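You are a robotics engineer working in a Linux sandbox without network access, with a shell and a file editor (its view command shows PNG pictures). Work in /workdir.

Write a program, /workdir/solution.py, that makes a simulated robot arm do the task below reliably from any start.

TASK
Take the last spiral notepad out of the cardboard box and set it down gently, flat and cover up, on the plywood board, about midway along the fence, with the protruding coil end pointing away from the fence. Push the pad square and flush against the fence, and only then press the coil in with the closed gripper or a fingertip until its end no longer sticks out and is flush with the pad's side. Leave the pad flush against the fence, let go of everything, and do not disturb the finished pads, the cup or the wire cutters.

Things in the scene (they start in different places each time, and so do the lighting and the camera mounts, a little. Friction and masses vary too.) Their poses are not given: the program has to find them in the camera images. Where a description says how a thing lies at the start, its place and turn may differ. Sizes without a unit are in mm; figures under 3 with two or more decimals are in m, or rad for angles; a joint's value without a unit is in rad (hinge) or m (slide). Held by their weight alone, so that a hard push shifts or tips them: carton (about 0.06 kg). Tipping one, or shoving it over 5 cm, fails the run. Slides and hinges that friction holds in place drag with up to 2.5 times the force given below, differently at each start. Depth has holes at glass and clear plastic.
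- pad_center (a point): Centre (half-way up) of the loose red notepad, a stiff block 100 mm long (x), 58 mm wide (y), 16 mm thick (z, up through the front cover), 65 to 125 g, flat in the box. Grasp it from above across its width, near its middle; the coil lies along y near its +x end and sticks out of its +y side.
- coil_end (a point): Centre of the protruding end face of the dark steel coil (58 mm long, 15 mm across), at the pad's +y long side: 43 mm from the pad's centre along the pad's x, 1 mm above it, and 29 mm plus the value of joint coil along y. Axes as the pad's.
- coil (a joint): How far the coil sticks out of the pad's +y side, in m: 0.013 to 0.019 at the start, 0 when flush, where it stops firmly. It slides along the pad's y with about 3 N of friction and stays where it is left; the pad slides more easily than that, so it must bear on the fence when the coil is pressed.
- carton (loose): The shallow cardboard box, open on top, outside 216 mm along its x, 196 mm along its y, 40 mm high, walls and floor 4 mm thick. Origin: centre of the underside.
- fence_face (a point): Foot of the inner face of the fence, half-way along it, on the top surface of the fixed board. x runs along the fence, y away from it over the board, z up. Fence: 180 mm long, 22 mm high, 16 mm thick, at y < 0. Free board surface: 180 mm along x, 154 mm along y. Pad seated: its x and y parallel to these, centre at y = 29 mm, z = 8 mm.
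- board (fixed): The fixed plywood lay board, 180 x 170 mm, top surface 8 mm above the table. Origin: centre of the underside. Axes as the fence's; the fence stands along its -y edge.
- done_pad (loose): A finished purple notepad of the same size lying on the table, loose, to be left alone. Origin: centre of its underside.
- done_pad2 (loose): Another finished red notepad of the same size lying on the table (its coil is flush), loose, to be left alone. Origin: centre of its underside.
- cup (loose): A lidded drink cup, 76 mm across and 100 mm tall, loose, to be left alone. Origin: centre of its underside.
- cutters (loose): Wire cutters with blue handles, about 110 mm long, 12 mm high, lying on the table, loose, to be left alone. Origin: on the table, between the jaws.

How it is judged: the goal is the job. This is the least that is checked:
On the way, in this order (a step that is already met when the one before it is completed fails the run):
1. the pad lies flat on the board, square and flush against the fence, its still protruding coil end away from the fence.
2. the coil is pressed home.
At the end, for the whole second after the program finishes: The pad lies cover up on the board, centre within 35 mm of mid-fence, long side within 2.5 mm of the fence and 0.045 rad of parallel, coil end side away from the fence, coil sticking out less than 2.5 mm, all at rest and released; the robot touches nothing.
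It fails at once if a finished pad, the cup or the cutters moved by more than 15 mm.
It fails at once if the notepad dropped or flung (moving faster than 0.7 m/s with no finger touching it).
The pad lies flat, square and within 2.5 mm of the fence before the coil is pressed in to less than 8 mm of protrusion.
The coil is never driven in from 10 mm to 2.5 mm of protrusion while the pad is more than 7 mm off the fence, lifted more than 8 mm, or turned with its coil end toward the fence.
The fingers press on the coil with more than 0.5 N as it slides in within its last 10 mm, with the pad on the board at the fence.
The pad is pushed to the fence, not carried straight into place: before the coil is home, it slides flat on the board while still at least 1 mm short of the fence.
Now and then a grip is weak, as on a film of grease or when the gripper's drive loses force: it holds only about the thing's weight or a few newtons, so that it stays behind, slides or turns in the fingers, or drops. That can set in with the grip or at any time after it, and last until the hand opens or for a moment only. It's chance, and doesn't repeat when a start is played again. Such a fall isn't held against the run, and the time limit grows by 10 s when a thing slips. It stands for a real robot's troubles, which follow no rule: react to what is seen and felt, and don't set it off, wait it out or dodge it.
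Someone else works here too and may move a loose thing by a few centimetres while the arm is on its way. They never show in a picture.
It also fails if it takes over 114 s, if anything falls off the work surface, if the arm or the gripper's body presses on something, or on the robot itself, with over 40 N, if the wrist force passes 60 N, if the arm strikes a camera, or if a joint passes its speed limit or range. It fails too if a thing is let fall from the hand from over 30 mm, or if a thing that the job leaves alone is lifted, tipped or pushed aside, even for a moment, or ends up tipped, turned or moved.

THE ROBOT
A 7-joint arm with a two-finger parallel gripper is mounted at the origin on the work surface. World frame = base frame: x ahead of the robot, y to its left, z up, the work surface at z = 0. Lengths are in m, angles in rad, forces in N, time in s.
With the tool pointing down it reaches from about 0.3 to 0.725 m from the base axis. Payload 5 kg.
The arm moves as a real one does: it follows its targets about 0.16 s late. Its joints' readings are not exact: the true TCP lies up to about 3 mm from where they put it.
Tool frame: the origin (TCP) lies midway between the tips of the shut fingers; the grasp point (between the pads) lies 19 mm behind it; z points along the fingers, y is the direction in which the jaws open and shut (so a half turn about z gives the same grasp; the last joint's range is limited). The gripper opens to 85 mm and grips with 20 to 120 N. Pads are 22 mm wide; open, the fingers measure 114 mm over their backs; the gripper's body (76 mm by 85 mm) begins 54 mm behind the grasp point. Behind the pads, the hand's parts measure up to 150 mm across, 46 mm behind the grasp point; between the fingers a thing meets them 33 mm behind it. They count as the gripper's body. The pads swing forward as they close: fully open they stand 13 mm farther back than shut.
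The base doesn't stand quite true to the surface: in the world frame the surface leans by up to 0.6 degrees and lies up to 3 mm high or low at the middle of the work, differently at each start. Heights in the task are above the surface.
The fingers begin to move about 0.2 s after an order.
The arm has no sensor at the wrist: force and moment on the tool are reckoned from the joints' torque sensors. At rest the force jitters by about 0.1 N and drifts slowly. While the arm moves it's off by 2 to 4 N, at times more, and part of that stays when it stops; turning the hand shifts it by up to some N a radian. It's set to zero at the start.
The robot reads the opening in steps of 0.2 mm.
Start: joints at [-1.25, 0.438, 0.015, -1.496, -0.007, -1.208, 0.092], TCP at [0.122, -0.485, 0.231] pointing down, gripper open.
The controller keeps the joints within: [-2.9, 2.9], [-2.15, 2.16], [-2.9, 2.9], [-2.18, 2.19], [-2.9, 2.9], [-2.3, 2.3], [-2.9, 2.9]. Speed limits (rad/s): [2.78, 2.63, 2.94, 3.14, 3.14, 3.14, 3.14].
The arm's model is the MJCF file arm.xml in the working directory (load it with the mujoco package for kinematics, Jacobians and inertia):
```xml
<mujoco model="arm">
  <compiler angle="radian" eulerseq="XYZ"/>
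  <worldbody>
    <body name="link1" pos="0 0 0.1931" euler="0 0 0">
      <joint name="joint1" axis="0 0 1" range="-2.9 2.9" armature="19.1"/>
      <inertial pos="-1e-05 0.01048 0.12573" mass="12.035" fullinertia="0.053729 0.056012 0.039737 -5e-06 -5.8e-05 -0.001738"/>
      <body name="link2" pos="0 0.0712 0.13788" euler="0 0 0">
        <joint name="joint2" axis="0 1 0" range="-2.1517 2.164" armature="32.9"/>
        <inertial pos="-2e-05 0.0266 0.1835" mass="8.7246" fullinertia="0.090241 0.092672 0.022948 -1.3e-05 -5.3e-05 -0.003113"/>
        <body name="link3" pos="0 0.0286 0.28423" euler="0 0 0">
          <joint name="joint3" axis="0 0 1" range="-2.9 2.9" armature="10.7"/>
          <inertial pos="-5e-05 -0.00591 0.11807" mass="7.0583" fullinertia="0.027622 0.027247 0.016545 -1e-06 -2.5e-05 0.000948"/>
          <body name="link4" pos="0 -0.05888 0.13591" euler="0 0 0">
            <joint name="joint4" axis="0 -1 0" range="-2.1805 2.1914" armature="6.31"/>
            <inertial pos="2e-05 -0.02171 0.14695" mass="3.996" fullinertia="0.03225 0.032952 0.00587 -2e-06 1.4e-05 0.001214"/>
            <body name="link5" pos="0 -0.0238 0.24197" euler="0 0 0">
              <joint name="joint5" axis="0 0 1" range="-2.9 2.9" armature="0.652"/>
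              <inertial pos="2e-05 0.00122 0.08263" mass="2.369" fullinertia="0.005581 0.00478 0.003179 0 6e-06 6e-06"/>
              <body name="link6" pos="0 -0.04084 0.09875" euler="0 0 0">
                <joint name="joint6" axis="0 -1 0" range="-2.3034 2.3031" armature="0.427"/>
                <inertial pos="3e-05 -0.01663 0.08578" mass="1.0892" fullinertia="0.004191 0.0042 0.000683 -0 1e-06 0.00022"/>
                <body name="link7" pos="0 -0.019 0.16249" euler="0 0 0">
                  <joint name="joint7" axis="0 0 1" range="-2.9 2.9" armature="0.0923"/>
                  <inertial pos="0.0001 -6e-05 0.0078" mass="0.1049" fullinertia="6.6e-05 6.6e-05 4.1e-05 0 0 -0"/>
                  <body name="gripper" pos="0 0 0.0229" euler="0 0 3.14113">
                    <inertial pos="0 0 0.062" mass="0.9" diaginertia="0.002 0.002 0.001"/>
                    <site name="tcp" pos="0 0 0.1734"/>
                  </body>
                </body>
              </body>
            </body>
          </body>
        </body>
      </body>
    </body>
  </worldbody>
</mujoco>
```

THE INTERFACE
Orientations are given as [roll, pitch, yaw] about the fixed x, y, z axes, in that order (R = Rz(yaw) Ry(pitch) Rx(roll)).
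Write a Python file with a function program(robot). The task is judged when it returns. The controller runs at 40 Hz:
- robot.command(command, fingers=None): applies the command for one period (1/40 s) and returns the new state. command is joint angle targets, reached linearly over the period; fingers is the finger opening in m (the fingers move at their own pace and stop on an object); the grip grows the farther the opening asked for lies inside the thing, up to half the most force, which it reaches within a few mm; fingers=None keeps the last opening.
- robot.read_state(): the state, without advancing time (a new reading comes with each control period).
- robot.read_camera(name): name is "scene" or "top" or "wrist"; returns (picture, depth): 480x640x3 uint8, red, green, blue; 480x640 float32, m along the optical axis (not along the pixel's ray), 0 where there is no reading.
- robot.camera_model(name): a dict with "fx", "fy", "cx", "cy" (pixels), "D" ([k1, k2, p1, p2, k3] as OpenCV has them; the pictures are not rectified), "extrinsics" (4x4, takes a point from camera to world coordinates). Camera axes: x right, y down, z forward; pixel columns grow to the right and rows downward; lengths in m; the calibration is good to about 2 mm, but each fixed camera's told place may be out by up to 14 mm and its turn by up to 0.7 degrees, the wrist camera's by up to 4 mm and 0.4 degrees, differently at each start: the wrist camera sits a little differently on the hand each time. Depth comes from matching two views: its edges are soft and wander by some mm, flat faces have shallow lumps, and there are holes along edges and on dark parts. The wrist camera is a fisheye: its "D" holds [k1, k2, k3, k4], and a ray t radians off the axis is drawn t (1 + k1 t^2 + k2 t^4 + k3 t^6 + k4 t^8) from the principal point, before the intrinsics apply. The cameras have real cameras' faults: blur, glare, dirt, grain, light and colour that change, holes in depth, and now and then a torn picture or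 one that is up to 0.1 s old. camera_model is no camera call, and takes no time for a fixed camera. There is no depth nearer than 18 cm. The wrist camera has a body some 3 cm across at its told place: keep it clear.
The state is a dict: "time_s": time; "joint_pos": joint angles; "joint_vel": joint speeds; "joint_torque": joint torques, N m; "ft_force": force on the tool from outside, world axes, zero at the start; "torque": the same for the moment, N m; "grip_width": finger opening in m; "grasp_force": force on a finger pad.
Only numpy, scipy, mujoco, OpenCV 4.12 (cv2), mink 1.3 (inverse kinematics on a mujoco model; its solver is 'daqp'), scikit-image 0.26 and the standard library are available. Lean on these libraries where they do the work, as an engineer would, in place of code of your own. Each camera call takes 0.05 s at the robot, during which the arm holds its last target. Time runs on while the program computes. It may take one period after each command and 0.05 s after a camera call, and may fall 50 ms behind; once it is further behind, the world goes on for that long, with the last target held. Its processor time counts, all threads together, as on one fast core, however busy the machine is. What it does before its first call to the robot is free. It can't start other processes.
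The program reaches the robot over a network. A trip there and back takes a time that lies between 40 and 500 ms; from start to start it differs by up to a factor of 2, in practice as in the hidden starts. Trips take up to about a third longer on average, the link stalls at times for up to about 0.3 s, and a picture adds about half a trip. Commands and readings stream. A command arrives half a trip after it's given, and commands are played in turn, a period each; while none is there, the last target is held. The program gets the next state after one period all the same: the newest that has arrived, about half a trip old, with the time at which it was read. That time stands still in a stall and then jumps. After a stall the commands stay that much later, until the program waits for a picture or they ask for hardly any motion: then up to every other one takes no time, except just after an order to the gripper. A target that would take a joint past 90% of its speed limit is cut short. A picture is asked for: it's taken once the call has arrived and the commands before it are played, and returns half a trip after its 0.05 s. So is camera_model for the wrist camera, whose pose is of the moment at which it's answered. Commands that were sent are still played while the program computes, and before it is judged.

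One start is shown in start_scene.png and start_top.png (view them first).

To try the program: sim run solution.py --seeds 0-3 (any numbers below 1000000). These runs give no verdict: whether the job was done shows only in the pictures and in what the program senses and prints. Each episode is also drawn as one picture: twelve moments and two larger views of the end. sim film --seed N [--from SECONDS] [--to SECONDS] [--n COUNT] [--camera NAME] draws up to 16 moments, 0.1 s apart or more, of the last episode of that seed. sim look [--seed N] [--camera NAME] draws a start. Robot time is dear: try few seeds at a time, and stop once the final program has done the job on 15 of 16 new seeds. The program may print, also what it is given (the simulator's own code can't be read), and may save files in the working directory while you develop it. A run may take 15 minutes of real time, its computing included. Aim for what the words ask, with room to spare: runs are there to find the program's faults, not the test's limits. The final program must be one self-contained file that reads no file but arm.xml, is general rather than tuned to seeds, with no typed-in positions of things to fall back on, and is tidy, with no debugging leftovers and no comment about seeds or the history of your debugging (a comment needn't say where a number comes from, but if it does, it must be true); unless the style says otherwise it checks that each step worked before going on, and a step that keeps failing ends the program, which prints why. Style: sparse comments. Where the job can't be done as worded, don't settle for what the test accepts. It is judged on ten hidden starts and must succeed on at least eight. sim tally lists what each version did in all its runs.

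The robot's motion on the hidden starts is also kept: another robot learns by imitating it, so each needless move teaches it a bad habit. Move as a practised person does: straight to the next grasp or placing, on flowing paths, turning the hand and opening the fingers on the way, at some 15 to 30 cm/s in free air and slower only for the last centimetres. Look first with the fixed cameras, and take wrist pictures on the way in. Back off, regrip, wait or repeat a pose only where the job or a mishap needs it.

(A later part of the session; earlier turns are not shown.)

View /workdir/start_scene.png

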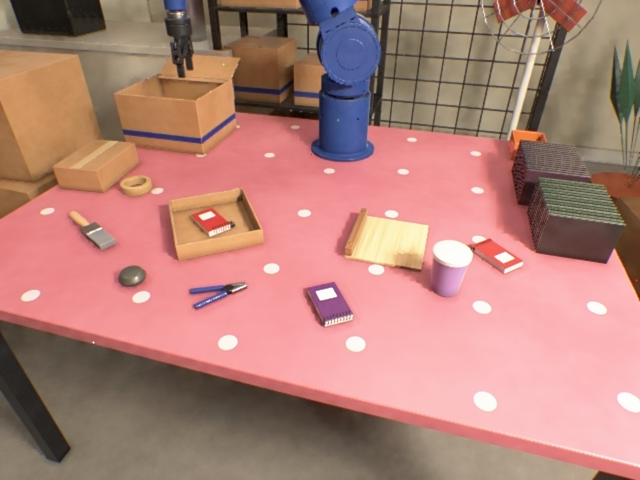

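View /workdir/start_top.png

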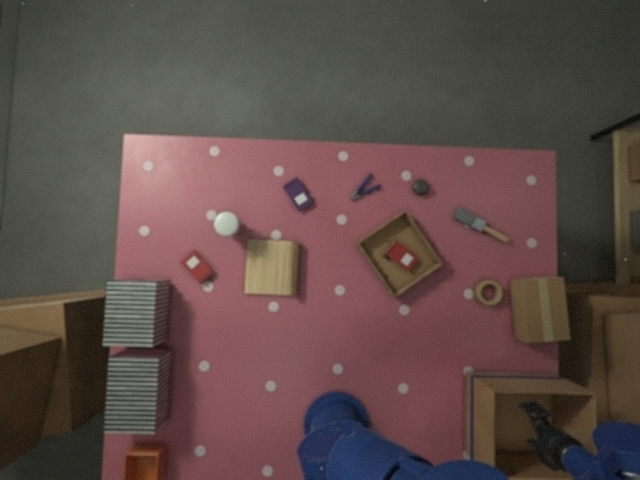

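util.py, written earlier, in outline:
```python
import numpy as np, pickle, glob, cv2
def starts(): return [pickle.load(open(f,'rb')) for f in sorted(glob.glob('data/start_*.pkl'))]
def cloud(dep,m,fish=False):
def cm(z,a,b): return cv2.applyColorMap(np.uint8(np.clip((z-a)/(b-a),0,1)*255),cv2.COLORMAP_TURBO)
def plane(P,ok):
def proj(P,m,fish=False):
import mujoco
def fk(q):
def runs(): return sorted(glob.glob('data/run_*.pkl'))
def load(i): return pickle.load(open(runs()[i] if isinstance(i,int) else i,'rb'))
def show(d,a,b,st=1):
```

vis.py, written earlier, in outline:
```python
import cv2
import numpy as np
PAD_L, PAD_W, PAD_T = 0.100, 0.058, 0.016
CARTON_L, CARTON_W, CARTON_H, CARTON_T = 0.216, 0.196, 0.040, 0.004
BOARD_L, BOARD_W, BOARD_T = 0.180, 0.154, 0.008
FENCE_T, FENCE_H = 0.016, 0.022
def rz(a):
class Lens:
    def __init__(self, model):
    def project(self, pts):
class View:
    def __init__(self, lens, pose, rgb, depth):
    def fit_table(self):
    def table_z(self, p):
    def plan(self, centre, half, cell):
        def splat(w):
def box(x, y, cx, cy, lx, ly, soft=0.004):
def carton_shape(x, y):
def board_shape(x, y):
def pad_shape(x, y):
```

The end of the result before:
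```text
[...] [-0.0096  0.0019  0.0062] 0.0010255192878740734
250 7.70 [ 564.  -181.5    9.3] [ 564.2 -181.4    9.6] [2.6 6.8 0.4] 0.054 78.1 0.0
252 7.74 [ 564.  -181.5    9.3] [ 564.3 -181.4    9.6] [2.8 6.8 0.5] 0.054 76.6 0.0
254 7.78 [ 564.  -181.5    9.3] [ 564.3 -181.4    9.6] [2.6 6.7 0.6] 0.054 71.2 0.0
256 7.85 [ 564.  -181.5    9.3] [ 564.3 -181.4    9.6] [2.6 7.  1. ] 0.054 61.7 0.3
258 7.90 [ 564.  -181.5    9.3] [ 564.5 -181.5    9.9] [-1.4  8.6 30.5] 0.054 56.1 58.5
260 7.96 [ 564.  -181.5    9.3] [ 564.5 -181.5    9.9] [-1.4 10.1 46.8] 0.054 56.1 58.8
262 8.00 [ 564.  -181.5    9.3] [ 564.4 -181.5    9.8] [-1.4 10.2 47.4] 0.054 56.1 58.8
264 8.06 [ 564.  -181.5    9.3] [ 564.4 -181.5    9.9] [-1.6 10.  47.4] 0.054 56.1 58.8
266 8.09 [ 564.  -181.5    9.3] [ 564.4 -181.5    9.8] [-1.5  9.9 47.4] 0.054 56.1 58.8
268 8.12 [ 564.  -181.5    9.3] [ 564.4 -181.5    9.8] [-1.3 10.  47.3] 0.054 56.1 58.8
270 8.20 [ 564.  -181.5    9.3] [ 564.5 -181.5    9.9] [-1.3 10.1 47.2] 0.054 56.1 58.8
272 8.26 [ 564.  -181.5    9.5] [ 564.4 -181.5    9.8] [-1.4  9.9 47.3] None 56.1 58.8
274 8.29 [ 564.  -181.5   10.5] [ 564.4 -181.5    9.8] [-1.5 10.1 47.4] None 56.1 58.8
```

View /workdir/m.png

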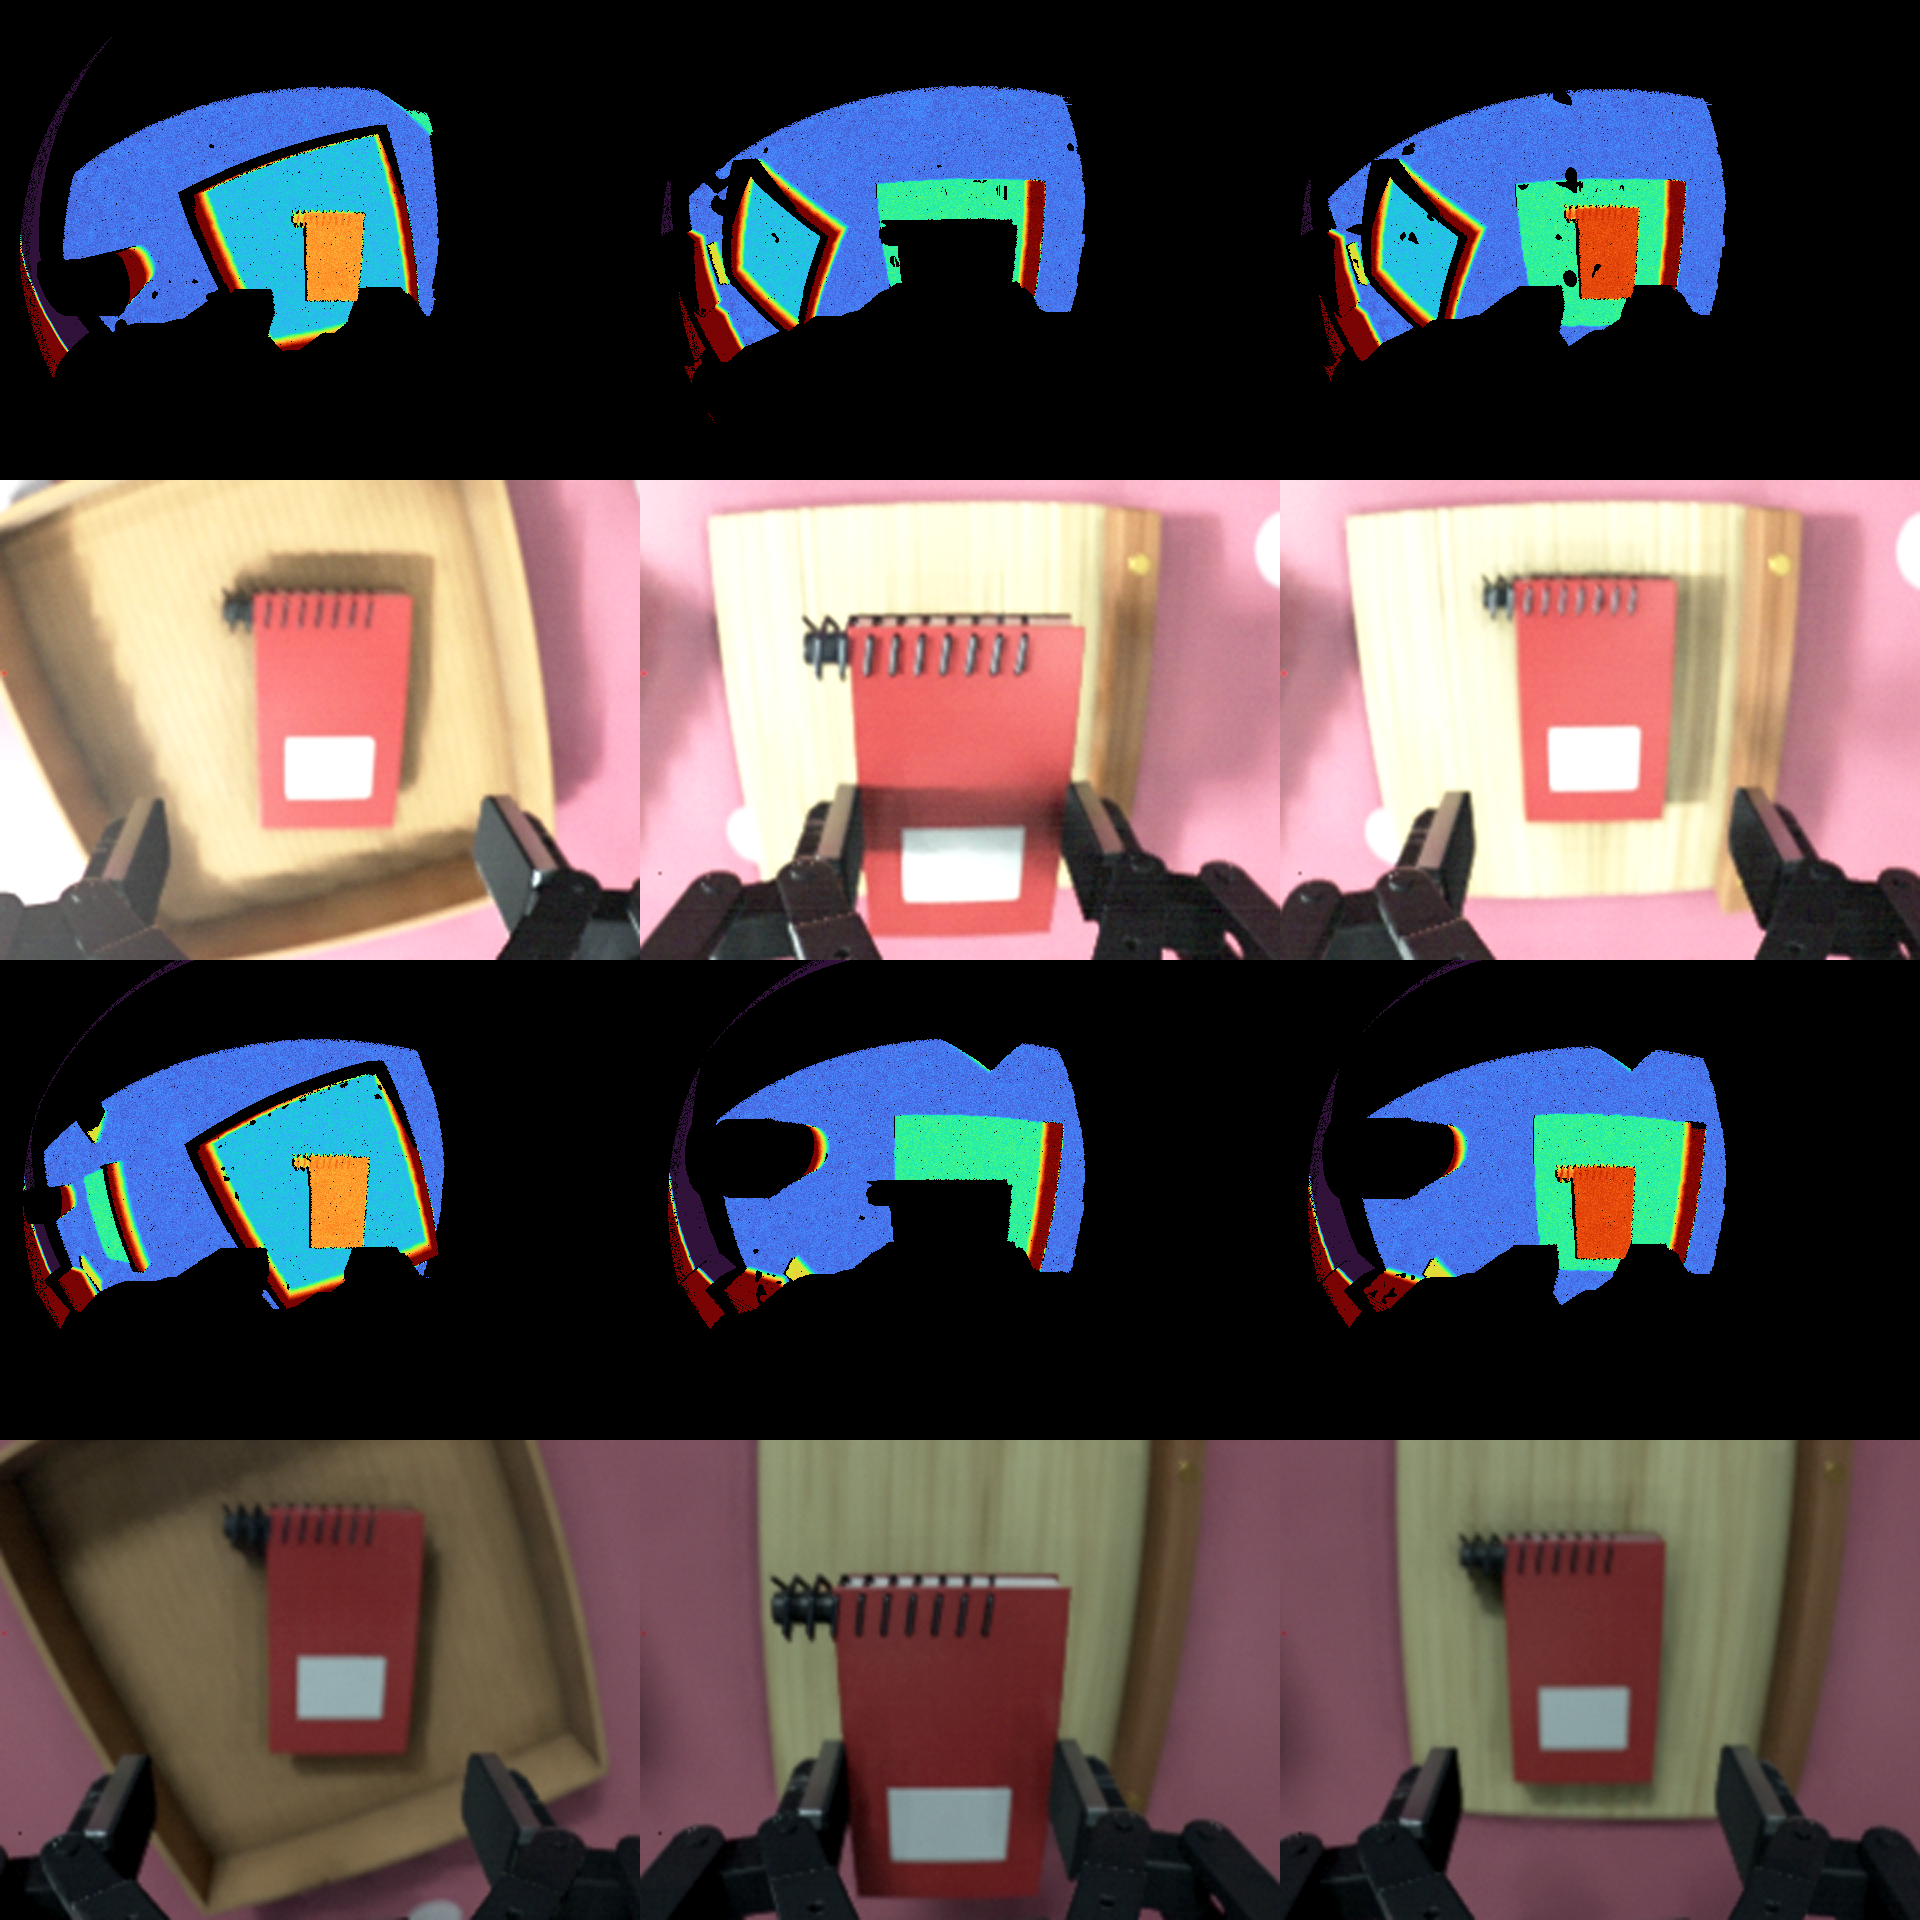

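```bash
cd /workdir; python -c "
from util import *
from vis import rz
R=[]
for k,(c,yaw,z) in enumerate([((.462,.1875),-.7416,.0248),((.564,-.1815),-.1616,.0209)]):
  im,dep,m,T,st=list(wviews(load(k)))[0]
  X,Y=np.mgrid[-.06:.06:.0002,-.06:.06:.0002]
  P=np.stack([X,Y,0*X],-1)@rz(yaw).T+[*c,z]
  o=cv2.remap(im,proj(P,m,True),None,cv2.INTER_CUBIC);f=o.astype(float);r=(f[...,0]-f[...,1])/(f[...,0]+f[...,1]+10)
  for p in (r[:,260:340].mean(1),r[150:220].mean(0)):
    g=np.abs(np.gradient(p));print([round(i*.2-60,1) for i in range(5,595) if g[i]==g[i-5:i+6].max() and g[i]>.012])
  R.append(np.hstack([o[...,::-1],cm(r,0,.6)]))
cv2.imwrite('m.png',np.vstack(R))
"
```

View /workdir/m.png

```text
[-47.6, -34.0, -3.8, 52.2]
[-28.2, -16.6, 19.8, 29.6]
[-49.6, -33.0, -4.0, 52.8]
[-29.2, -17.4, 19.2, 29.8]
```

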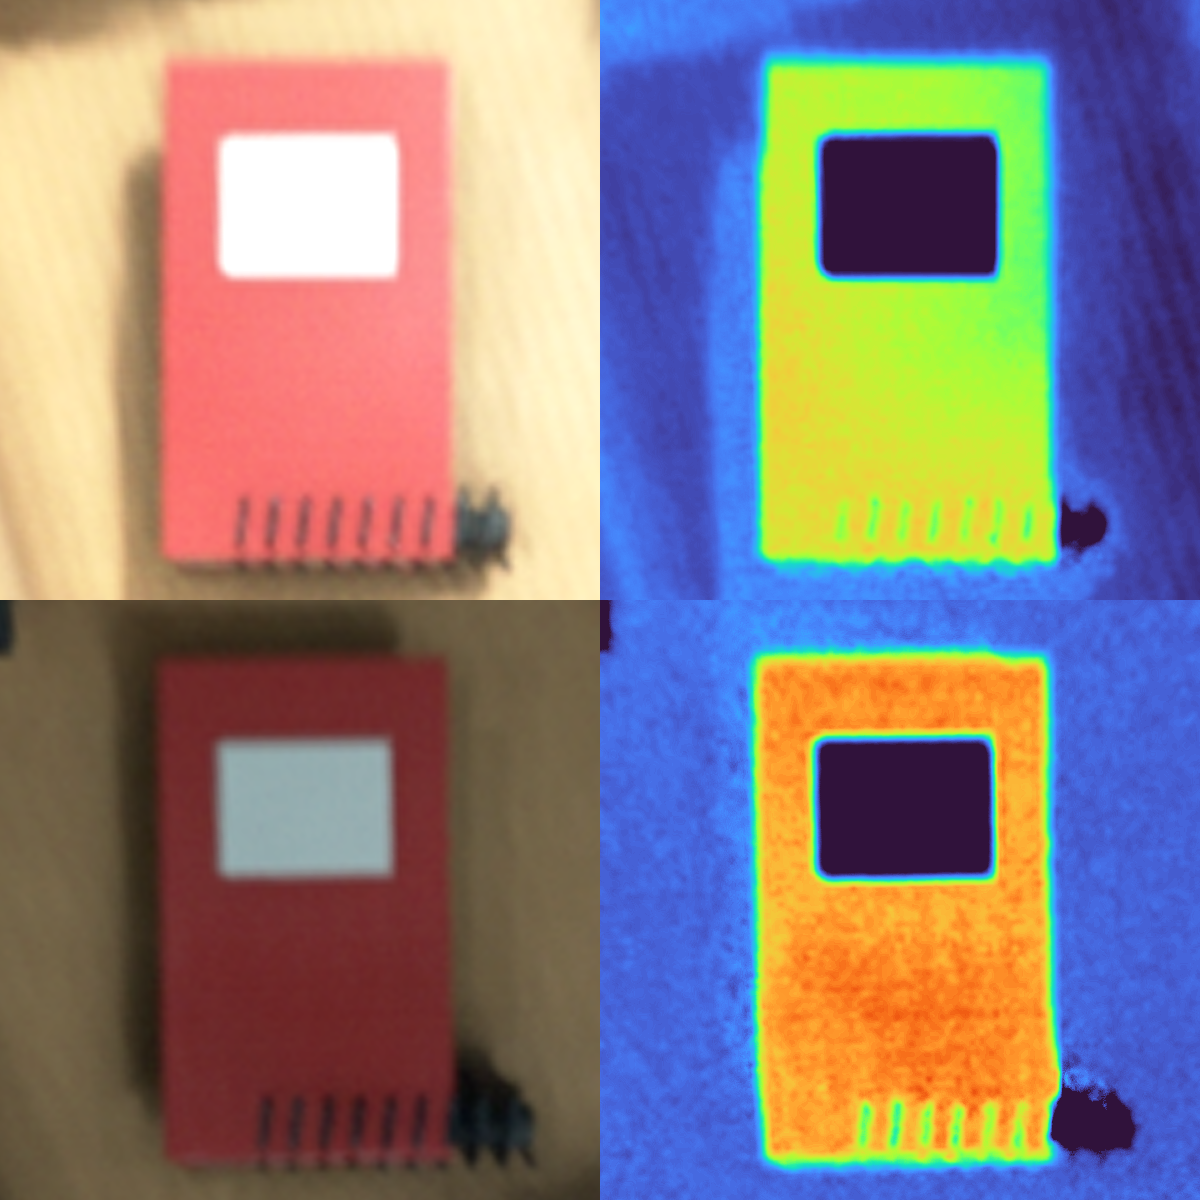

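```bash
cd /workdir; cat > solution.py <<'E'
"""Lay the boxed notepad on the board, push it to the fence and press its coil home."""
import cv2
import mink
import mujoco
import numpy as np
from scipy.optimize import least_squares
from scipy.signal import convolve, windows
from scipy.spatial.transform import Rotation

DT = 1 / 40

PAD_L, PAD_W, PAD_T = 0.100, 0.058, 0.016
LABEL_X, LABEL_L, LABEL_W = -0.020, 0.029, 0.036
COIL_X, COIL_RINGS, COIL_MAX = 0.043, 9, 0.019
CARTON_L, CARTON_W = 0.216, 0.196
BOARD_L, BOARD_W, BOARD_T = 0.180, 0.154, 0.008
FENCE_T, FENCE_H = 0.016, 0.022

FINGER_W, FINGER_T = 0.022, 0.0145
TIP_T = 0.0075          # from the TCP to the back of a shut fingertip
GRIP = 0.0565           # opening asked for to hold the pad lightly
GRASP_DEPTH = 0.0165    # TCP below the cover
PUSH_HEIGHT = 0.005     # TCP above the board
LAY_GAP = 0.026         # room for a finger between pad and fence
LOOK_HEIGHT, CARRY_HEIGHT = 0.085, 0.072
FAST, NEAR, SLOW, CREEP, TURN = 0.27, 0.12, 0.03, 0.004, 1.4

DOWN = np.diag([1.0, -1.0, -1.0, 1.0])
ALL_YAWS = np.arange(-np.pi, np.pi, 0.1)


class Failure(Exception):
    pass


def frame(x=0.0, y=0.0, z=0.0, yaw=0.0):
    c, s = np.cos(yaw), np.sin(yaw)
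    return np.array([[c, -s, 0, x], [s, c, 0, y], [0, 0, 1, z], [0, 0, 0, 1.0]])


def twist(v):
    T = frame(*v[:3])
    T[:3, :3] = Rotation.from_rotvec(v[3:]).as_matrix()
    return T


def apply(T, points):
    return points @ T[:3, :3].T + T[:3, 3]


def inv(T):
    return np.linalg.inv(T)


def wrap(a):
    return (a + np.pi) % (2 * np.pi) - np.pi


def yaw_of(T):
    return np.arctan2(T[1, 0], T[0, 0])


def tilt_of(T):
    return np.arccos(min(abs(T[2, 2]), 1.0))


def raised(T, dz):
    return frame(z=dz) @ T


def fit_plane(points, bands):
    """z = a x + b y + c through the points that lie within ever narrower bands."""
    A = np.c_[points[:, :2], np.ones(len(points))]
    plane = np.array([0, 0, np.median(points[:, 2])])
    for band in bands:
        keep = abs(A @ plane - points[:, 2]) < band
        plane = np.linalg.lstsq(A[keep], points[keep, 2], rcond=None)[0]
    return plane, keep.mean()


# ---------------------------------------------------------------- seeing

class Lens:
    def __init__(self, model):
        self.K = np.array([[model["fx"], 0, model["cx"]], [0, model["fy"], model["cy"]], [0, 0, 1]])
        self.D = np.array(model["D"], float)
        self.fisheye = len(self.D) == 4
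        pixels = np.mgrid[:640, :480].T.reshape(-1, 1, 2).astype(np.float32)
        xy = (cv2.fisheye if self.fisheye else cv2).undistortPoints(pixels, self.K, self.D)
        self.rays = np.dstack([xy.reshape(480, 640, 2), np.ones((480, 640), np.float32)])
        self.usable = np.abs(self.rays).max(2) < 2.2

    def project(self, points):
        xy = points[:, :2] / np.maximum(points[:, 2:], 1e-3)
        if self.fisheye:
            return cv2.fisheye.distortPoints(xy[:, None], self.K, self.D)[:, 0]
        return cv2.projectPoints(points, np.zeros(3), np.zeros(3), self.K, self.D)[0][:, 0]


class View:
    """One picture, as a cloud of world points and an image of how red things are."""

    def __init__(self, lens, pose, rgb, depth):
        self.lens, self.pose = lens, pose
        r, g = np.moveaxis(cv2.GaussianBlur(rgb[..., :2].astype(np.float32), (0, 0), 0.5), 2, 0)
        self.red = (r - g) / (r + g + 10)
        ok = (depth > 0) & lens.usable
        self.points = apply(pose, lens.rays[ok] * depth[ok][:, None])
        low = self.points[::3]
        low = low[(abs(low[:, 2]) < 0.05) & (low[:, 0] > 0.15) & (np.hypot(*low[:, :2].T) < 0.95)]
        if len(low) < 1000:
            raise Failure("the camera does not see the table")
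        _, one_per_cm = np.unique(np.rint(low[:, :2] * 100) @ [1000, 1], return_index=True)
        last = 0.0015 if lens.fisheye else 0.004
        self.table, _ = fit_plane(low[one_per_cm], np.geomspace(0.015, last, 7))

    def table_z(self, points):
        return points[..., :2] @ self.table[:2] + self.table[2]

    def redness(self, points):
        pixels = self.lens.project(apply(inv(self.pose), points.reshape(-1, 3)))
        pixels = pixels.reshape(*points.shape[:2], 2).astype(np.float32)
        return cv2.remap(self.red, pixels, None, cv2.INTER_CUBIC)

    def height_map(self, origin, size, cell):
        n = np.rint(np.asarray(size) / cell).astype(int)
        heights = self.points[:, 2] - self.table_z(self.points)
        ij = np.rint((self.points[:, :2] - origin) / cell).astype(int)
        keep = (ij >= 0).all(1) & (ij < n).all(1) & (heights > -0.02)
        index = ij[keep] @ [n[1], 1]
        total, count = (cv2.GaussianBlur(np.bincount(index, w, n.prod()).reshape(n).astype(np.float32), (0, 0), 0.6)
                        for w in (heights[keep], None))
        return total / (count + 1e-6)


def box(x, y, length, width, soft=0.004):
    return np.clip(np.minimum(length / 2 - abs(x), width / 2 - abs(y)) / soft + 0.5, 0, 1)


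def carton_shape(x, y):
    return box(x, y, CARTON_L + 0.006, CARTON_W + 0.006) - 0.85 * box(x, y, CARTON_L - 0.014, CARTON_W - 0.014)


def board_shape(x, y, soft=0.004):
    """Height of board and fence, about the middle of the board."""
    return (BOARD_T * box(x, y, BOARD_L, BOARD_W + FENCE_T, soft)
            + FENCE_H * box(x, y + BOARD_W / 2, BOARD_L, FENCE_T, soft))


def cover_shape(x, y):
    return box(x, y, PAD_L, PAD_W) - 1.2 * box(x - LABEL_X, y, LABEL_L, LABEL_W)


def match(image, origin, cell, shape, radius, yaws):
    """Best correlation of a turned shape with a plan image: (score, pose)."""
    n = int(radius / cell)
    u, v = np.mgrid[-n:n + 1, -n:n + 1] * cell
    best = (-1.0, frame())
    for yaw in yaws:
        c, s = np.cos(yaw), np.sin(yaw)
        template = shape(c * u + s * v, c * v - s * u).astype(np.float32)
        _, score, _, (j, i) = cv2.minMaxLoc(cv2.matchTemplate(image, template, cv2.TM_CCOEFF_NORMED))
        if score > best[0]:
            best = (score, frame(*(origin + (np.array([i, j]) + n) * cell), 0, yaw))
    return best


def search_cover(view, centre, reach, height=0.02):
    """Rough pose of a red cover within reach of centre: (score, pose)."""
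    cell, radius = 0.003, 0.063
    span = np.arange(-reach - radius, reach + radius, cell)
    grid = np.stack(np.meshgrid(centre[0] + span, centre[1] + span, indexing="ij"), -1)
    image = view.redness(np.dstack([grid, view.table_z(grid) + height]))
    score, cover = match(np.maximum(image, 0), grid[0, 0], cell, cover_shape, radius, ALL_YAWS)
    return score, raised(cover, view.table_z(cover[:3, 3]) + height)


def survey(view):
    """Rough poses of the boxed pad's cover and of the fence's foot, or None."""
    origin, cell = np.array([0.18, -0.56]), 0.006
    heights = np.clip(view.height_map(origin, (0.68, 1.12), cell), 0, 0.03)
    carton_score, carton = match(heights, origin, cell, carton_shape, 0.14, ALL_YAWS[ALL_YAWS < 0])
    board_score, board = match(heights, origin, cell, board_shape, 0.12, ALL_YAWS)
    cover_score, cover = search_cover(view, carton[:2, 3], 0.075)
    if carton_score < 0.4 or board_score < 0.6 or cover_score < 0.55:
        return None
    cover[2, 3] = 0.02
    return cover, board @ frame(y=(FENCE_T - BOARD_W) / 2, z=BOARD_T)


def cover_edges():
    """Points on the outlines of cover and label, with normals that point out of the red."""
    points, normals = [], []
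    for x0, length, width, sign in ((0, PAD_L, PAD_W, 1), (LABEL_X, LABEL_L, LABEL_W, -1)):
        half = np.array([length, width, 0]) / 2
        for axis in (0, 1):
            across, along = np.eye(3)[axis], np.eye(3)[1 - axis]
            end = half[1 - axis] - 0.004
            for side in (-1, 1):
                for t in np.linspace(-end, end, int(end / 0.0015)):
                    points.append([x0, 0, 0] + side * half[axis] * across + t * along)
                    normals.append(sign * side * across)
    return np.array(points), np.array(normals)


EDGE_POINTS, EDGE_NORMALS = cover_edges()
IN_PLANE = np.eye(6)[:, [0, 1, 5]]


def fit_edges(view, cover, freedoms, windows_m=(0.006, 0.003, 0.002)):
    """Move the cover along the given twists onto the picture's edges: (pose, share of edges found)."""
    eye = view.pose[:3, 3]
    for window in windows_m:
        offsets = np.arange(-window, window, 0.0002)
        samples = apply(cover, EDGE_POINTS[:, None] + offsets[:, None] * EDGE_NORMALS[:, None])
        fall = -np.gradient(cv2.GaussianBlur(view.redness(samples), (7, 1), 1.5), axis=1)
        seen = fall.max(1) > 0.006
        if seen.sum() < 30:
            return cover, 0.0
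        hits = samples[np.arange(len(fall)), fall.argmax(1)][seen]

        def misses(v):
            back = inv(cover @ twist(freedoms @ v))
            e, h = apply(back, eye), apply(back, hits)
            on_cover = e + (h - e) * (e[2] / (e[2] - h[:, 2:]))
            return 1000 * np.sum((on_cover - EDGE_POINTS[seen]) * EDGE_NORMALS[seen], 1)

        fit = least_squares(misses, np.zeros(freedoms.shape[1]), loss="soft_l1", f_scale=0.4,
                            x_scale="jac", max_nfev=12)
        cover = cover @ twist(freedoms @ fit.x)
    return cover, np.sum(abs(fit.fun) < 1.2) / len(EDGE_POINTS)


def measure_cover(view, cover):
    """Exact pose of a lying pad's cover in a wrist view, or None."""
    for windows_m in ((0.008, 0.005), (0.004, 0.002)):
        p = apply(inv(cover), view.points)
        p = p[(abs(p[:, 0] + 0.004) < 0.036) & (abs(p[:, 1]) < 0.02)]
        if len(p) < 200:
            return None
        (a, b, c), _ = fit_plane(p, (0.03, 0.008, 0.003, 0.0015))
        eye = apply(inv(cover), view.pose[:3, 3])
        centre = eye * c / (eye @ [-a, -b, 1])
        cover = cover @ twist([*centre, np.arctan(b), -np.arctan(a), 0])
        cover, share = fit_edges(view, cover, IN_PLANE, windows_m)
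    if share < 0.55:
        return None
    return frame(*cover[:3, 3], yaw_of(cover)) if tilt_of(cover) < 0.05 else cover


def measure_coil(view, cover):
    """How far the coil sticks out, from where its rings lie on the cover."""
    y = np.arange(-PAD_W / 2 + 0.0015, PAD_W / 2 - 0.0015, 0.0003)
    X, Y = np.meshgrid(np.linspace(COIL_X - 0.003, COIL_X + 0.003, 7), y, indexing="ij")
    dark = -view.redness(apply(cover, np.dstack([X, Y, np.full_like(X, 0.001)]))).mean(0)
    dark -= np.polyval(np.polyfit(y, dark, 2), y)
    rings = (np.arange(COIL_RINGS) + 0.5) * PAD_W / COIL_RINGS - PAD_W / 2
    shifts = np.arange(-0.002, COIL_MAX + 0.003, 0.00025)
    combs = np.exp(-0.5 * ((y[:, None, None] - rings[:, None] - shifts) / 0.001) ** 2).sum(1)
    return shifts[np.argmax(np.corrcoef(dark, combs.T)[0, 1:])]


def measure_fence(view, fence):
    """Exact pose of the fence's foot in a wrist view, or None."""
    middle = frame(y=(BOARD_W - FENCE_T) / 2)
    board = fence @ middle
    heights = view.points[:, 2] - view.table_z(view.points)
    for soft, margin in ((0.04, 0.02), (0.016, 0.015), (0.005, 0.008)):
        p = apply(inv(board), view.points)
        keep = np.flatnonzero((abs(p[:, :2]) < BOARD_L / 2 + margin).all(1))[::5]
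        if len(keep) < 300:
            return None
        p, h = p[keep], heights[keep]
        fit = least_squares(lambda v: 1000 * (board_shape(*apply(inv(frame(*v[:2], 0, v[2])), p).T[:2], soft) - h),
                            np.zeros(3), loss="soft_l1", f_scale=3, x_scale=[0.01, 0.01, 0.1], max_nfev=15)
        board = board @ frame(*fit.x[:2], 0, fit.x[2])
    fence = board @ inv(middle)

    p = apply(inv(fence), view.points)
    p = p[abs(p[:, 0]) < BOARD_L / 2 - 0.006]
    top = p[(p[:, 1] > 0.008) & (p[:, 1] < BOARD_W - 0.008) & (abs(p[:, 2]) < 0.015)]
    if len(top) < 500:
        return None
    plane, _ = fit_plane(top, (0.005, 0.002, 0.001))
    above = p[:, 2] - p[:, :2] @ plane[:2] - plane[2]
    face = p[(abs(p[:, 1]) < 0.005) & (abs(above - FENCE_H / 2) < 0.007)]
    if len(face) < 40 or np.ptp(face[:, 0]) < 0.04:
        return None
    line = least_squares(lambda v: v[0] + v[1] * face[:, 0] - face[:, 1], [0, 0], loss="soft_l1", f_scale=5e-4).x
    return fence @ frame(0, line[0], plane @ [0, LAY_GAP + PAD_W / 2, 1], line[1])


def choose_grasp(view, cover):
    """The grasp nearest the pad's middle that leaves room for the fingers: (offset along the pad, opening)."""
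    x, y, z = apply(inv(cover), view.points).T
    beside = (abs(y) > PAD_W / 2 + 0.003) & (z > -0.009)
    x, y = x[beside], abs(y[beside])
    for slack in (0.004, 0.001, -0.003, -0.007):
        for offset in (0.002, -0.008, 0.012, -0.018):
            for opening in (0.076, 0.072, 0.068):
                if np.sum((abs(x - offset) < FINGER_W / 2 + 0.004) & (y < opening / 2 + FINGER_T + slack)) < 8:
                    return offset, opening
    raise Failure("there is no room for the fingers beside the pad")


# ---------------------------------------------------------------- moving

class Arm:
    """Follows paths of poses (x, y, z, yaw, tilt about x, tilt about y, elbow swivel)."""

    def __init__(self, robot):
        self.robot = robot
        model = mujoco.MjModel.from_xml_path("arm.xml")
        self.limits = model.jnt_range[:, 1] - 0.03
        self.config = mink.Configuration(model)
        self.tool = mink.FrameTask("tcp", "site", 1.0, 0.3)
        self.elbow = mink.PostureTask(model, 0.1 * np.eye(7)[2])
        self.state = robot.read_state()
        self.q = self.state["joint_pos"].copy()
        self.pose = np.r_[self.hand()[:3, 3], yaw_of(self.hand()), 0, 0, self.q[2]]

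    def hand(self):
        self.config.update(self.state["joint_pos"])
        return self.config.get_transform_frame_to_world("tcp", "site").as_matrix()

    @staticmethod
    def matrix(pose):
        return twist([*pose[:3], *pose[4:6], 0]) @ frame(yaw=pose[3]) @ DOWN

    def target(self):
        return self.matrix(self.pose)

    def solve(self, pose, q, steps):
        self.tool.set_target(mink.SE3.from_matrix(self.matrix(pose)))
        self.elbow.set_target(pose[6] * np.eye(7)[2])
        self.config.update(q)
        for _ in range(steps):
            step = mink.solve_ik(self.config, [self.tool, self.elbow], 1, "daqp", 1e-6, limits=[])
            self.config.integrate_inplace(step / max(1, 2 * abs(step).max()), 1)
        return self.config.q

    def near(self, T, ref):
        """The pose for hand frame T that has ref's swivel and the yaw nearest to ref's."""
        tilt = Rotation.align_vectors([T[:3, 2]], [[0, 0, -1]])[0].as_rotvec()
        yaw = yaw_of(twist([0, 0, 0, *-tilt]) @ T)
        return np.r_[T[:3, 3], ref[3] + wrap(yaw - ref[3]), tilt[:2], ref[6]]

    def reach(self, T, margin=0.15):
        """The pose for hand frame T with the least swivel that keeps the joints off their limits, or None."""
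        azimuth = np.arctan2(T[1, 3], T[0, 3])
        pose = self.near(T, np.eye(7)[3] * (azimuth + 0.08))
        q = np.array([azimuth + 0.08, 0.8, 0, -1.6, 0, -0.7, azimuth + 0.08 - pose[3]])
        room = self.limits - [0, 0, 0, 0.04, 0, 0, margin]
        q = self.solve(pose, q, 5)
        side = 1 if q[6] < -room[6] else -1
        for pose[6] in side * np.arange(0, 1.01, 0.1):
            q = self.solve(pose, q, 3)
            if (abs(q) < room).all():
                return pose
        return None

    def step(self, pose, fingers=None):
        self.pose = pose
        self.q = self.solve(pose, self.q, 2)
        self.state = self.robot.command(np.clip(self.q, -self.limits, self.limits), fingers)

    def hold(self, seconds, fingers=None):
        for _ in range(round(seconds / DT)):
            self.step(self.pose, fingers)

    def move(self, legs, stop=None, blend=0.35):
        """Flow through legs of (pose or hand frame, speed[, opening]); True if stop() cut it short."""
        poses, times, openings = [self.pose], [0.0], []
        for goal, speed, *opening in legs:
            goal = self.near(goal, poses[-1]) if goal.ndim == 2 else goal
            change = goal - poses[-1]
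            times.append(times[-1] + max(np.linalg.norm(change[:3]) / speed, abs(change[3:]).max() / TURN, 1e-3))
            poses.append(goal)
            openings.append(opening[0] if opening else None)
        kernel = windows.hann(round(blend / DT) + 1)
        lead = len(kernel) - 1
        clock = np.arange(-lead, np.ceil(times[-1] / DT) + lead) * DT
        path = np.array([np.interp(clock, times, column) for column in np.transpose(poses)]).T
        path = convolve(path, kernel[:, None] / kernel.sum(), "valid")
        for i, pose in enumerate(path[1:]):
            leg = np.clip(np.searchsorted(times, i * DT - blend / 2) - 1, 0, len(legs) - 1)
            self.step(pose, openings[leg])
            if stop and stop():
                return True
        return False

    def swing(self, start, goal, opening=None, fall_from=0.0):
        """Legs from start to goal that keep clear of the base; the height changes after fall_from."""
        legs = []
        closest = min(0.42, np.hypot(*start[:2]), np.hypot(*goal[:2]))
        for s in np.linspace(0, 1, 13)[1:]:
            pose = start + s * (goal - start)
            pose[:2] *= max(1, closest / np.hypot(*pose[:2]))
            pose[2] = np.interp(s, [fall_from, 1], [start[2], goal[2]])
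            legs.append((pose, FAST, opening))
        return legs


class Touch:
    """Tells when the force along a direction has risen by more than a limit since it was armed."""

    def __init__(self, arm, direction, limit):
        self.arm, self.direction, self.limit = arm, np.asarray(direction), limit
        self.zero = arm.state["ft_force"] @ self.direction

    def force(self):
        return self.arm.state["ft_force"] @ self.direction - self.zero

    def __call__(self):
        return self.force() > self.limit


# ---------------------------------------------------------------- the job

class Job:
    def __init__(self, robot):
        self.robot, self.arm = robot, Arm(robot)
        wrist = robot.camera_model("wrist")
        self.lens = Lens(wrist)
        self.mount = inv(self.arm.hand()) @ wrist["extrinsics"]
        self.fence = None
        self.flip = frame()

    def fixed_view(self, name):
        model = self.robot.camera_model(name)
        return View(Lens(model), np.array(model["extrinsics"]), *self.robot.read_camera(name))

    def wrist_view(self):
        self.arm.hold(0.15)
        picture = self.robot.read_camera("wrist")
        self.arm.state = self.robot.read_state()
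        return View(self.lens, self.arm.hand() @ self.mount, *picture)

    def hand_over(self, T, z=0.0):
        """The hand frame pointing down at T, z above it."""
        return raised(T, z) @ self.flip @ DOWN

    def reach(self, T):
        pose = self.arm.reach(T)
        if pose is None:
            raise Failure("the arm cannot reach the pose it needs")
        return pose

    def find_things(self):
        for name in ("top", "scene", "top", "scene"):
            found = survey(self.fixed_view(name))
            if found:
                return found
        raise Failure("the fixed cameras do not show the boxed pad and the board")

    def choose_flip(self, cover):
        """Of the two ways to hold the pad, take the one that needs less turning."""
        costs = {}
        for yaw in (0.0, np.pi):
            self.flip = frame(yaw=yaw)
            pick = self.arm.reach(self.hand_over(cover))
            lay = self.arm.reach(self.hand_over(self.fence @ frame(y=0.06)))
            if pick is not None and lay is not None:
                costs[yaw] = (abs(pick[3] - self.arm.pose[3]) + abs(lay[3] - pick[3])
                              + 3 * (abs(pick[6]) + abs(lay[6])) + 0.2 * yaw)
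        if not costs:
            raise Failure("the pad or the board is out of reach")
        self.flip = frame(yaw=min(costs, key=costs.get))

    def look_pose(self, cover):
        return self.reach(self.hand_over(frame(*cover[:3, 3], yaw_of(cover)), LOOK_HEIGHT - 0.02))

    def look_at_pad(self, expected, reach=0.07):
        """Wrist view and the cover's pose in it, which is None if no pad shows."""
        for _ in range(2):
            view = self.wrist_view()
            score, cover = search_cover(view, expected[:2, 3], reach)
            cover = measure_cover(view, cover) if score > 0.45 else None
            if cover is not None:
                break
        return view, cover

    def log(self, text):
        print(f"{self.arm.state['time_s']:5.1f} s  {text}")

    def holding(self):
        state = self.arm.state
        return state["grasp_force"] > 0.5 and abs(state["grip_width"] - PAD_W) < 0.008

    def run(self):
        arm = self.arm
        cover, self.fence = self.find_things()
        self.choose_flip(cover)
        arm.move(arm.swing(arm.pose, self.look_pose(cover), fall_from=0.5), blend=0.5)
        view, c = self.look_at_pad(cover)
        self.log(f"cover {c[:3,3]} {yaw_of(c):.3f} moved {c[:3,3]-cover[:3,3]} coil {measure_coil(view,c):.4f} flip {yaw_of(self.flip):.1f}")
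        cover = c
        offset, opening = choose_grasp(view, cover)
        grasp = cover @ frame(x=offset, z=-GRASP_DEPTH) @ self.flip @ DOWN
        arm.move([(grasp @ frame(z=-0.04), NEAR, opening), (grasp @ frame(z=-0.01), NEAR), (grasp, 0.05)])
        arm.hold(0.45, GRIP)
        in_hand = inv(grasp) @ cover
        up = arm.near(raised(grasp, 0.045), arm.pose)
        goal = self.reach(self.hand_over(self.fence @ frame(y=0.07), CARRY_HEIGHT - BOARD_T))
        arm.move([(up, NEAR)] + arm.swing(np.r_[up[:2], goal[2], up[3:]], goal))
        view = self.wrist_view()
        fence = measure_fence(view, self.fence)
        self.log(f"fence {fence[:3,3]} {yaw_of(fence):.3f} {self.holding()} {offset} {opening} {arm.state['grasp_force']} {arm.state['grip_width']}")
        hand = arm.hand()
        for F in (IN_PLANE, np.eye(6)):
            seen, share = fit_edges(view, hand @ in_hand, F)
            d = inv(hand @ in_hand) @ seen
            self.log(f"held {share:.2f} {d[:3,3]*1000} {Rotation.from_matrix(d[:3,:3]).as_rotvec()}")
        self.fence = fence
        lay = fence @ frame(0, LAY_GAP + PAD_W / 2, PAD_T) @ inv(in_hand)
        arm.move([(raised(lay, 0.03), NEAR), (raised(lay, 0.008), NEAR), (lay, 0.02)])
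        arm.hold(0.35, 0.07)
        at = lambda x, y, z: self.hand_over(fence @ frame(x, y, z))
        y0 = LAY_GAP + PAD_W + TIP_T + 0.012
        arm.move([(at(0, LAY_GAP + PAD_W / 2, 0.026), NEAR), (at(0, y0, 0.032), 0.08, 0), (at(0, y0, PUSH_HEIGHT), 0.08),
                  (at(0, PAD_W + TIP_T + 0.006, PUSH_HEIGHT), 0.05)])
        touch = Touch(arm, fence[:3, 1], 8)
        arm.move([(at(0, PAD_W + TIP_T - 0.004, PUSH_HEIGHT), 0.002)], touch, blend=0.1)
        y1 = (inv(fence) @ arm.hand())[1, 3]
        self.log(f"contact {y1:.4f}")
        arm.move([(at(0.0, y1 + 0.012, PUSH_HEIGHT), NEAR), (at(0.015, y1 + 0.027, PUSH_HEIGHT), NEAR), (at(0.041, y1 + 0.027, PUSH_HEIGHT), NEAR),
                  (at(0.041, y1 + 0.003, PUSH_HEIGHT), SLOW), (at(0.041, y1, PUSH_HEIGHT), 0.008)])
        arm.hold(0.6)
        arm.move([(at(0.041, y1 + 0.008, PUSH_HEIGHT + 0.002), 0.05), (at(0.03, y1 + 0.008, LOOK_HEIGHT - BOARD_T), 0.2)])
        view, c = self.look_at_pad(fence @ frame(y=0.029))
        f2 = measure_fence(view, fence)
        d = inv(fence) @ c
        self.log(f"end {d[:3,3]*1000} {yaw_of(d):.3f} coil {measure_coil(view,c):.4f} {None if f2 is None else (inv(fence)@f2)[:3,3]*1000}")


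def program(robot):
    np.set_printoptions(precision=4, suppress=True)
    try:
        Job(robot).run()
    except Failure as failure:
        print("Stopped:", failure)
E
cat > t3.py <<'E'
from util import *
import solution as S, time
for d in starts():
  for n in ('top','scene'):
    t=time.process_time()
    V=S.View(S.Lens(d[n][2]),d[n][2]['extrinsics'],*d[n][:2]);r=S.survey(V)
    print(n,r and [(T[:2,3].round(3),round(S.yaw_of(T),2)) for T in r],'%.2f'%(time.process_time()-t),S.search_cover(V,r[0][:2,3],.02)[0])
rng=np.random.default_rng(0)
for k in (0,1):
  d=load(k);W=list(wviews(d));L=S.Lens(W[0][2])
  m=d['models']['top'][0];c0,f0=S.survey(S.View(S.Lens(m),m['extrinsics'],*d['pics'][0][1:3]))
  Vs=[S.View(L,w[2]['extrinsics'],*w[:2]) for w in W[:3]]
  for V,w in ((Vs[0],W[0]),(Vs[2],W[2])):
    t=time.process_time();s,c=S.search_cover(V,w[3][:2,3],.07);c=S.measure_cover(V,c);print(s,V.table_z(c[:3,3]),c[:3,3],S.yaw_of(c),S.measure_coil(V,c),S.choose_grasp(V,c),time.process_time()-t)
  for i in range(8):
    t=time.process_time();f=S.measure_fence(Vs[1+i//6],f0@S.frame(*rng.uniform(-.025,.025,2),0,rng.uniform(-.1,.1)));print(None if f is None else (f[:3,3],S.yaw_of(f)),time.process_time()-t)
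E
python t3.py
```

```text
top [(array([0.474, 0.187]), np.float64(-0.84)), (array([ 0.539, -0.136]), np.float64(0.16))] 1.25 0.8874983191490173
scene [(array([0.459, 0.187]), np.float64(-0.74)), (array([ 0.509, -0.148]), np.float64(0.16))] 0.89 0.9033974409103394
top [(array([ 0.549, -0.311]), np.float64(1.26)), (array([0.427, 0.093]), np.float64(-0.24))] 0.76 0.8932474851608276
scene [(array([ 0.555, -0.299]), np.float64(1.26)), (array([0.421, 0.099]), np.float64(-0.24))] 0.60 0.9273022413253784
top [(array([0.642, 0.112]), np.float64(1.26)), (array([ 0.457, -0.339]), np.float64(-0.24))] 0.58 0.8609862327575684
scene [(array([0.645, 0.109]), np.float64(1.26)), (array([ 0.463, -0.357]), np.float64(-0.24))] 0.56 0.9139004945755005
top [(array([0.525, 0.145]), np.float64(2.86)), (array([ 0.439, -0.337]), np.float64(-0.34))] 0.69 0.881818413734436
scene [(array([0.507, 0.151]), np.float64(2.86)), (array([ 0.415, -0.337]), np.float64(-0.34))] 0.60 0.9185625314712524
top [(array([ 0.558, -0.164]), np.float64(-0.14)), (array([0.579, 0.169]), np.float64(-0.04))] 0.65 0.8910089135169983
scene [(array([ 0.573, -0.185]), np.float64(-0.14)), (array([0.591, 0.145]), np.float64(-0.04))] 0.57 0.939074695110321
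top [(array([ 0.495, -0.269]), np.float64(-0.14)), (array([0.589, 0.149]), np.float64(-0.34))] 0.58 0.89201819896698
scene [(array([ 0.507, -0.275]), np.float64(-0.14)), (array([0.589, 0.137]), np.float64(-0.34))] 0.62 0.929775059223175
top [(array([0.393, 0.238]), np.float64(0.36)), (array([ 0.614, -0.274]), np.float64(-0.14))] 0.61 0.8641696572303772
scene [(array([0.402, 0.241]), np.float64(0.36)), (array([ 0.62 , -0.274]), np.float64(-0.14))] 0.56 0.8868861198425293
top [(array([ 0.513, -0.101]), np.float64(-1.64)), (array([0.552, 0.147]), np.float64(0.26))] 0.86 0.8914979100227356
scene [(array([ 0.504, -0.089]), np.float64(-1.64)), (array([0.54 , 0.159]), np.float64(0.26))] 0.63 0.9361860156059265
top [(array([0.546, 0.325]), np.float64(1.56)), (array([ 0.512, -0.274]), np.float64(-0.14))] 0.63 0.8517329096794128
scene [(array([0.558, 0.328]), np.float64(1.46)), (array([ 0.519, -0.275]), np.float64(-0.04))] 0.57 0.8950130343437195
top [(array([ 0.627, -0.248]), np.float64(0.36)), (array([0.654, 0.077]), np.float64(0.36))] 0.58 0.8829885125160217
scene [(array([ 0.606, -0.251]), np.float64(0.36)), (array([0.618, 0.071]), np.float64(0.36))] 0.61 0.9467196464538574
top [(array([0.462, 0.166]), np.float64(-1.64)), (array([ 0.546, -0.309]), np.float64(0.26))] 0.67 0.8796136379241943
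scene [(array([0.465, 0.178]), np.float64(-1.64)), (array([ 0.546, -0.303]), np.float64(0.26))] 0.47 0.9186652302742004
top [(array([0.384, 0.196]), np.float64(-1.64)), (array([ 0.487, -0.271]), np.float64(-0.34))] 0.52 0.8717088103294373
scene [(array([0.396, 0.184]), np.float64(-1.64)), (array([ 0.493, -0.285]), np.float64(-0.24))] 0.77 0.9100047945976257
0.9649814963340759 0.006285024927721078 [0.4642 0.1869 0.0248] -0.7478723256867822 0.0125 (0.002, 0.076) 0.1272098469999996
0.9421135783195496 0.0037601872175726195 [ 0.5286 -0.0811  0.0279] 0.16316317633922772 0.01225 (0.002, 0.076) 0.16794407299999747
(array([ 0.5259, -0.1416,  0.0114]), np.float64(0.17787588691171344)) 0.1662983380000007
(array([ 0.5261, -0.1416,  0.0114]), np.float64(0.17789387371302467)) 0.20133102199999797
(array([ 0.526 , -0.1416,  0.0114]), np.float64(0.177894023997604)) 0.15575616200000297
(array([ 0.5261, -0.1416,  0.0114]), np.float64(0.17789414703936227)) 0.1384157729999984
(array([ 0.526 , -0.1416,  0.0114]), np.float64(0.17789371643701557)) 0.1179800610000008
(array([ 0.526 , -0.1416,  0.0114]), np.float64(0.1778937064757842)) 0.12556964299999862
(array([ 0.5252, -0.1416,  0.0118]), np.float64(0.1777880915874308)) 0.16012847000000008
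(array([ 0.5251, -0.1416,  0.0118]), np.float64(0.17780640769804695)) 0.12755312599999868
0.9799094200134277 0.002541853473254917 [ 0.5657 -0.1811  0.021 ] -0.1522645478624652 0.017 (0.002, 0.076) 0.11963880900000134
0.9680522680282593 0.0009059609581836946 [0.5816 0.233  0.0251] -0.034672021521329956 0.016 (0.002, 0.076) 0.1638838309999997
(array([0.5871, 0.1529, 0.0086]), np.float64(-0.07802945424316163)) 0.2154719810000003
(array([0.5872, 0.1529, 0.0086]), np.float64(-0.07802935012616177)) 0.18747486399999858
(array([0.5871, 0.1529, 0.0086]), np.float64(-0.07802950847152125)) 0.06217053700000008
(array([0.5872, 0.1529, 0.0086]), np.float64(-0.0780294187233869)) 0.06775517799999875
(array([0.5872, 0.1529, 0.0086]), np.float64(-0.07802947256923005)) 0.06759049800000128
(array([0.5871, 0.1529, 0.0086]), np.float64(-0.07802944524285776)) 0.06469553300000186
(array([0.5864, 0.1526, 0.009 ]), np.float64(-0.07887434873975059)) 0.15260898500000053
(array([0.5865, 0.1526, 0.009 ]), np.float64(-0.07885570081506829)) 0.152420738
```

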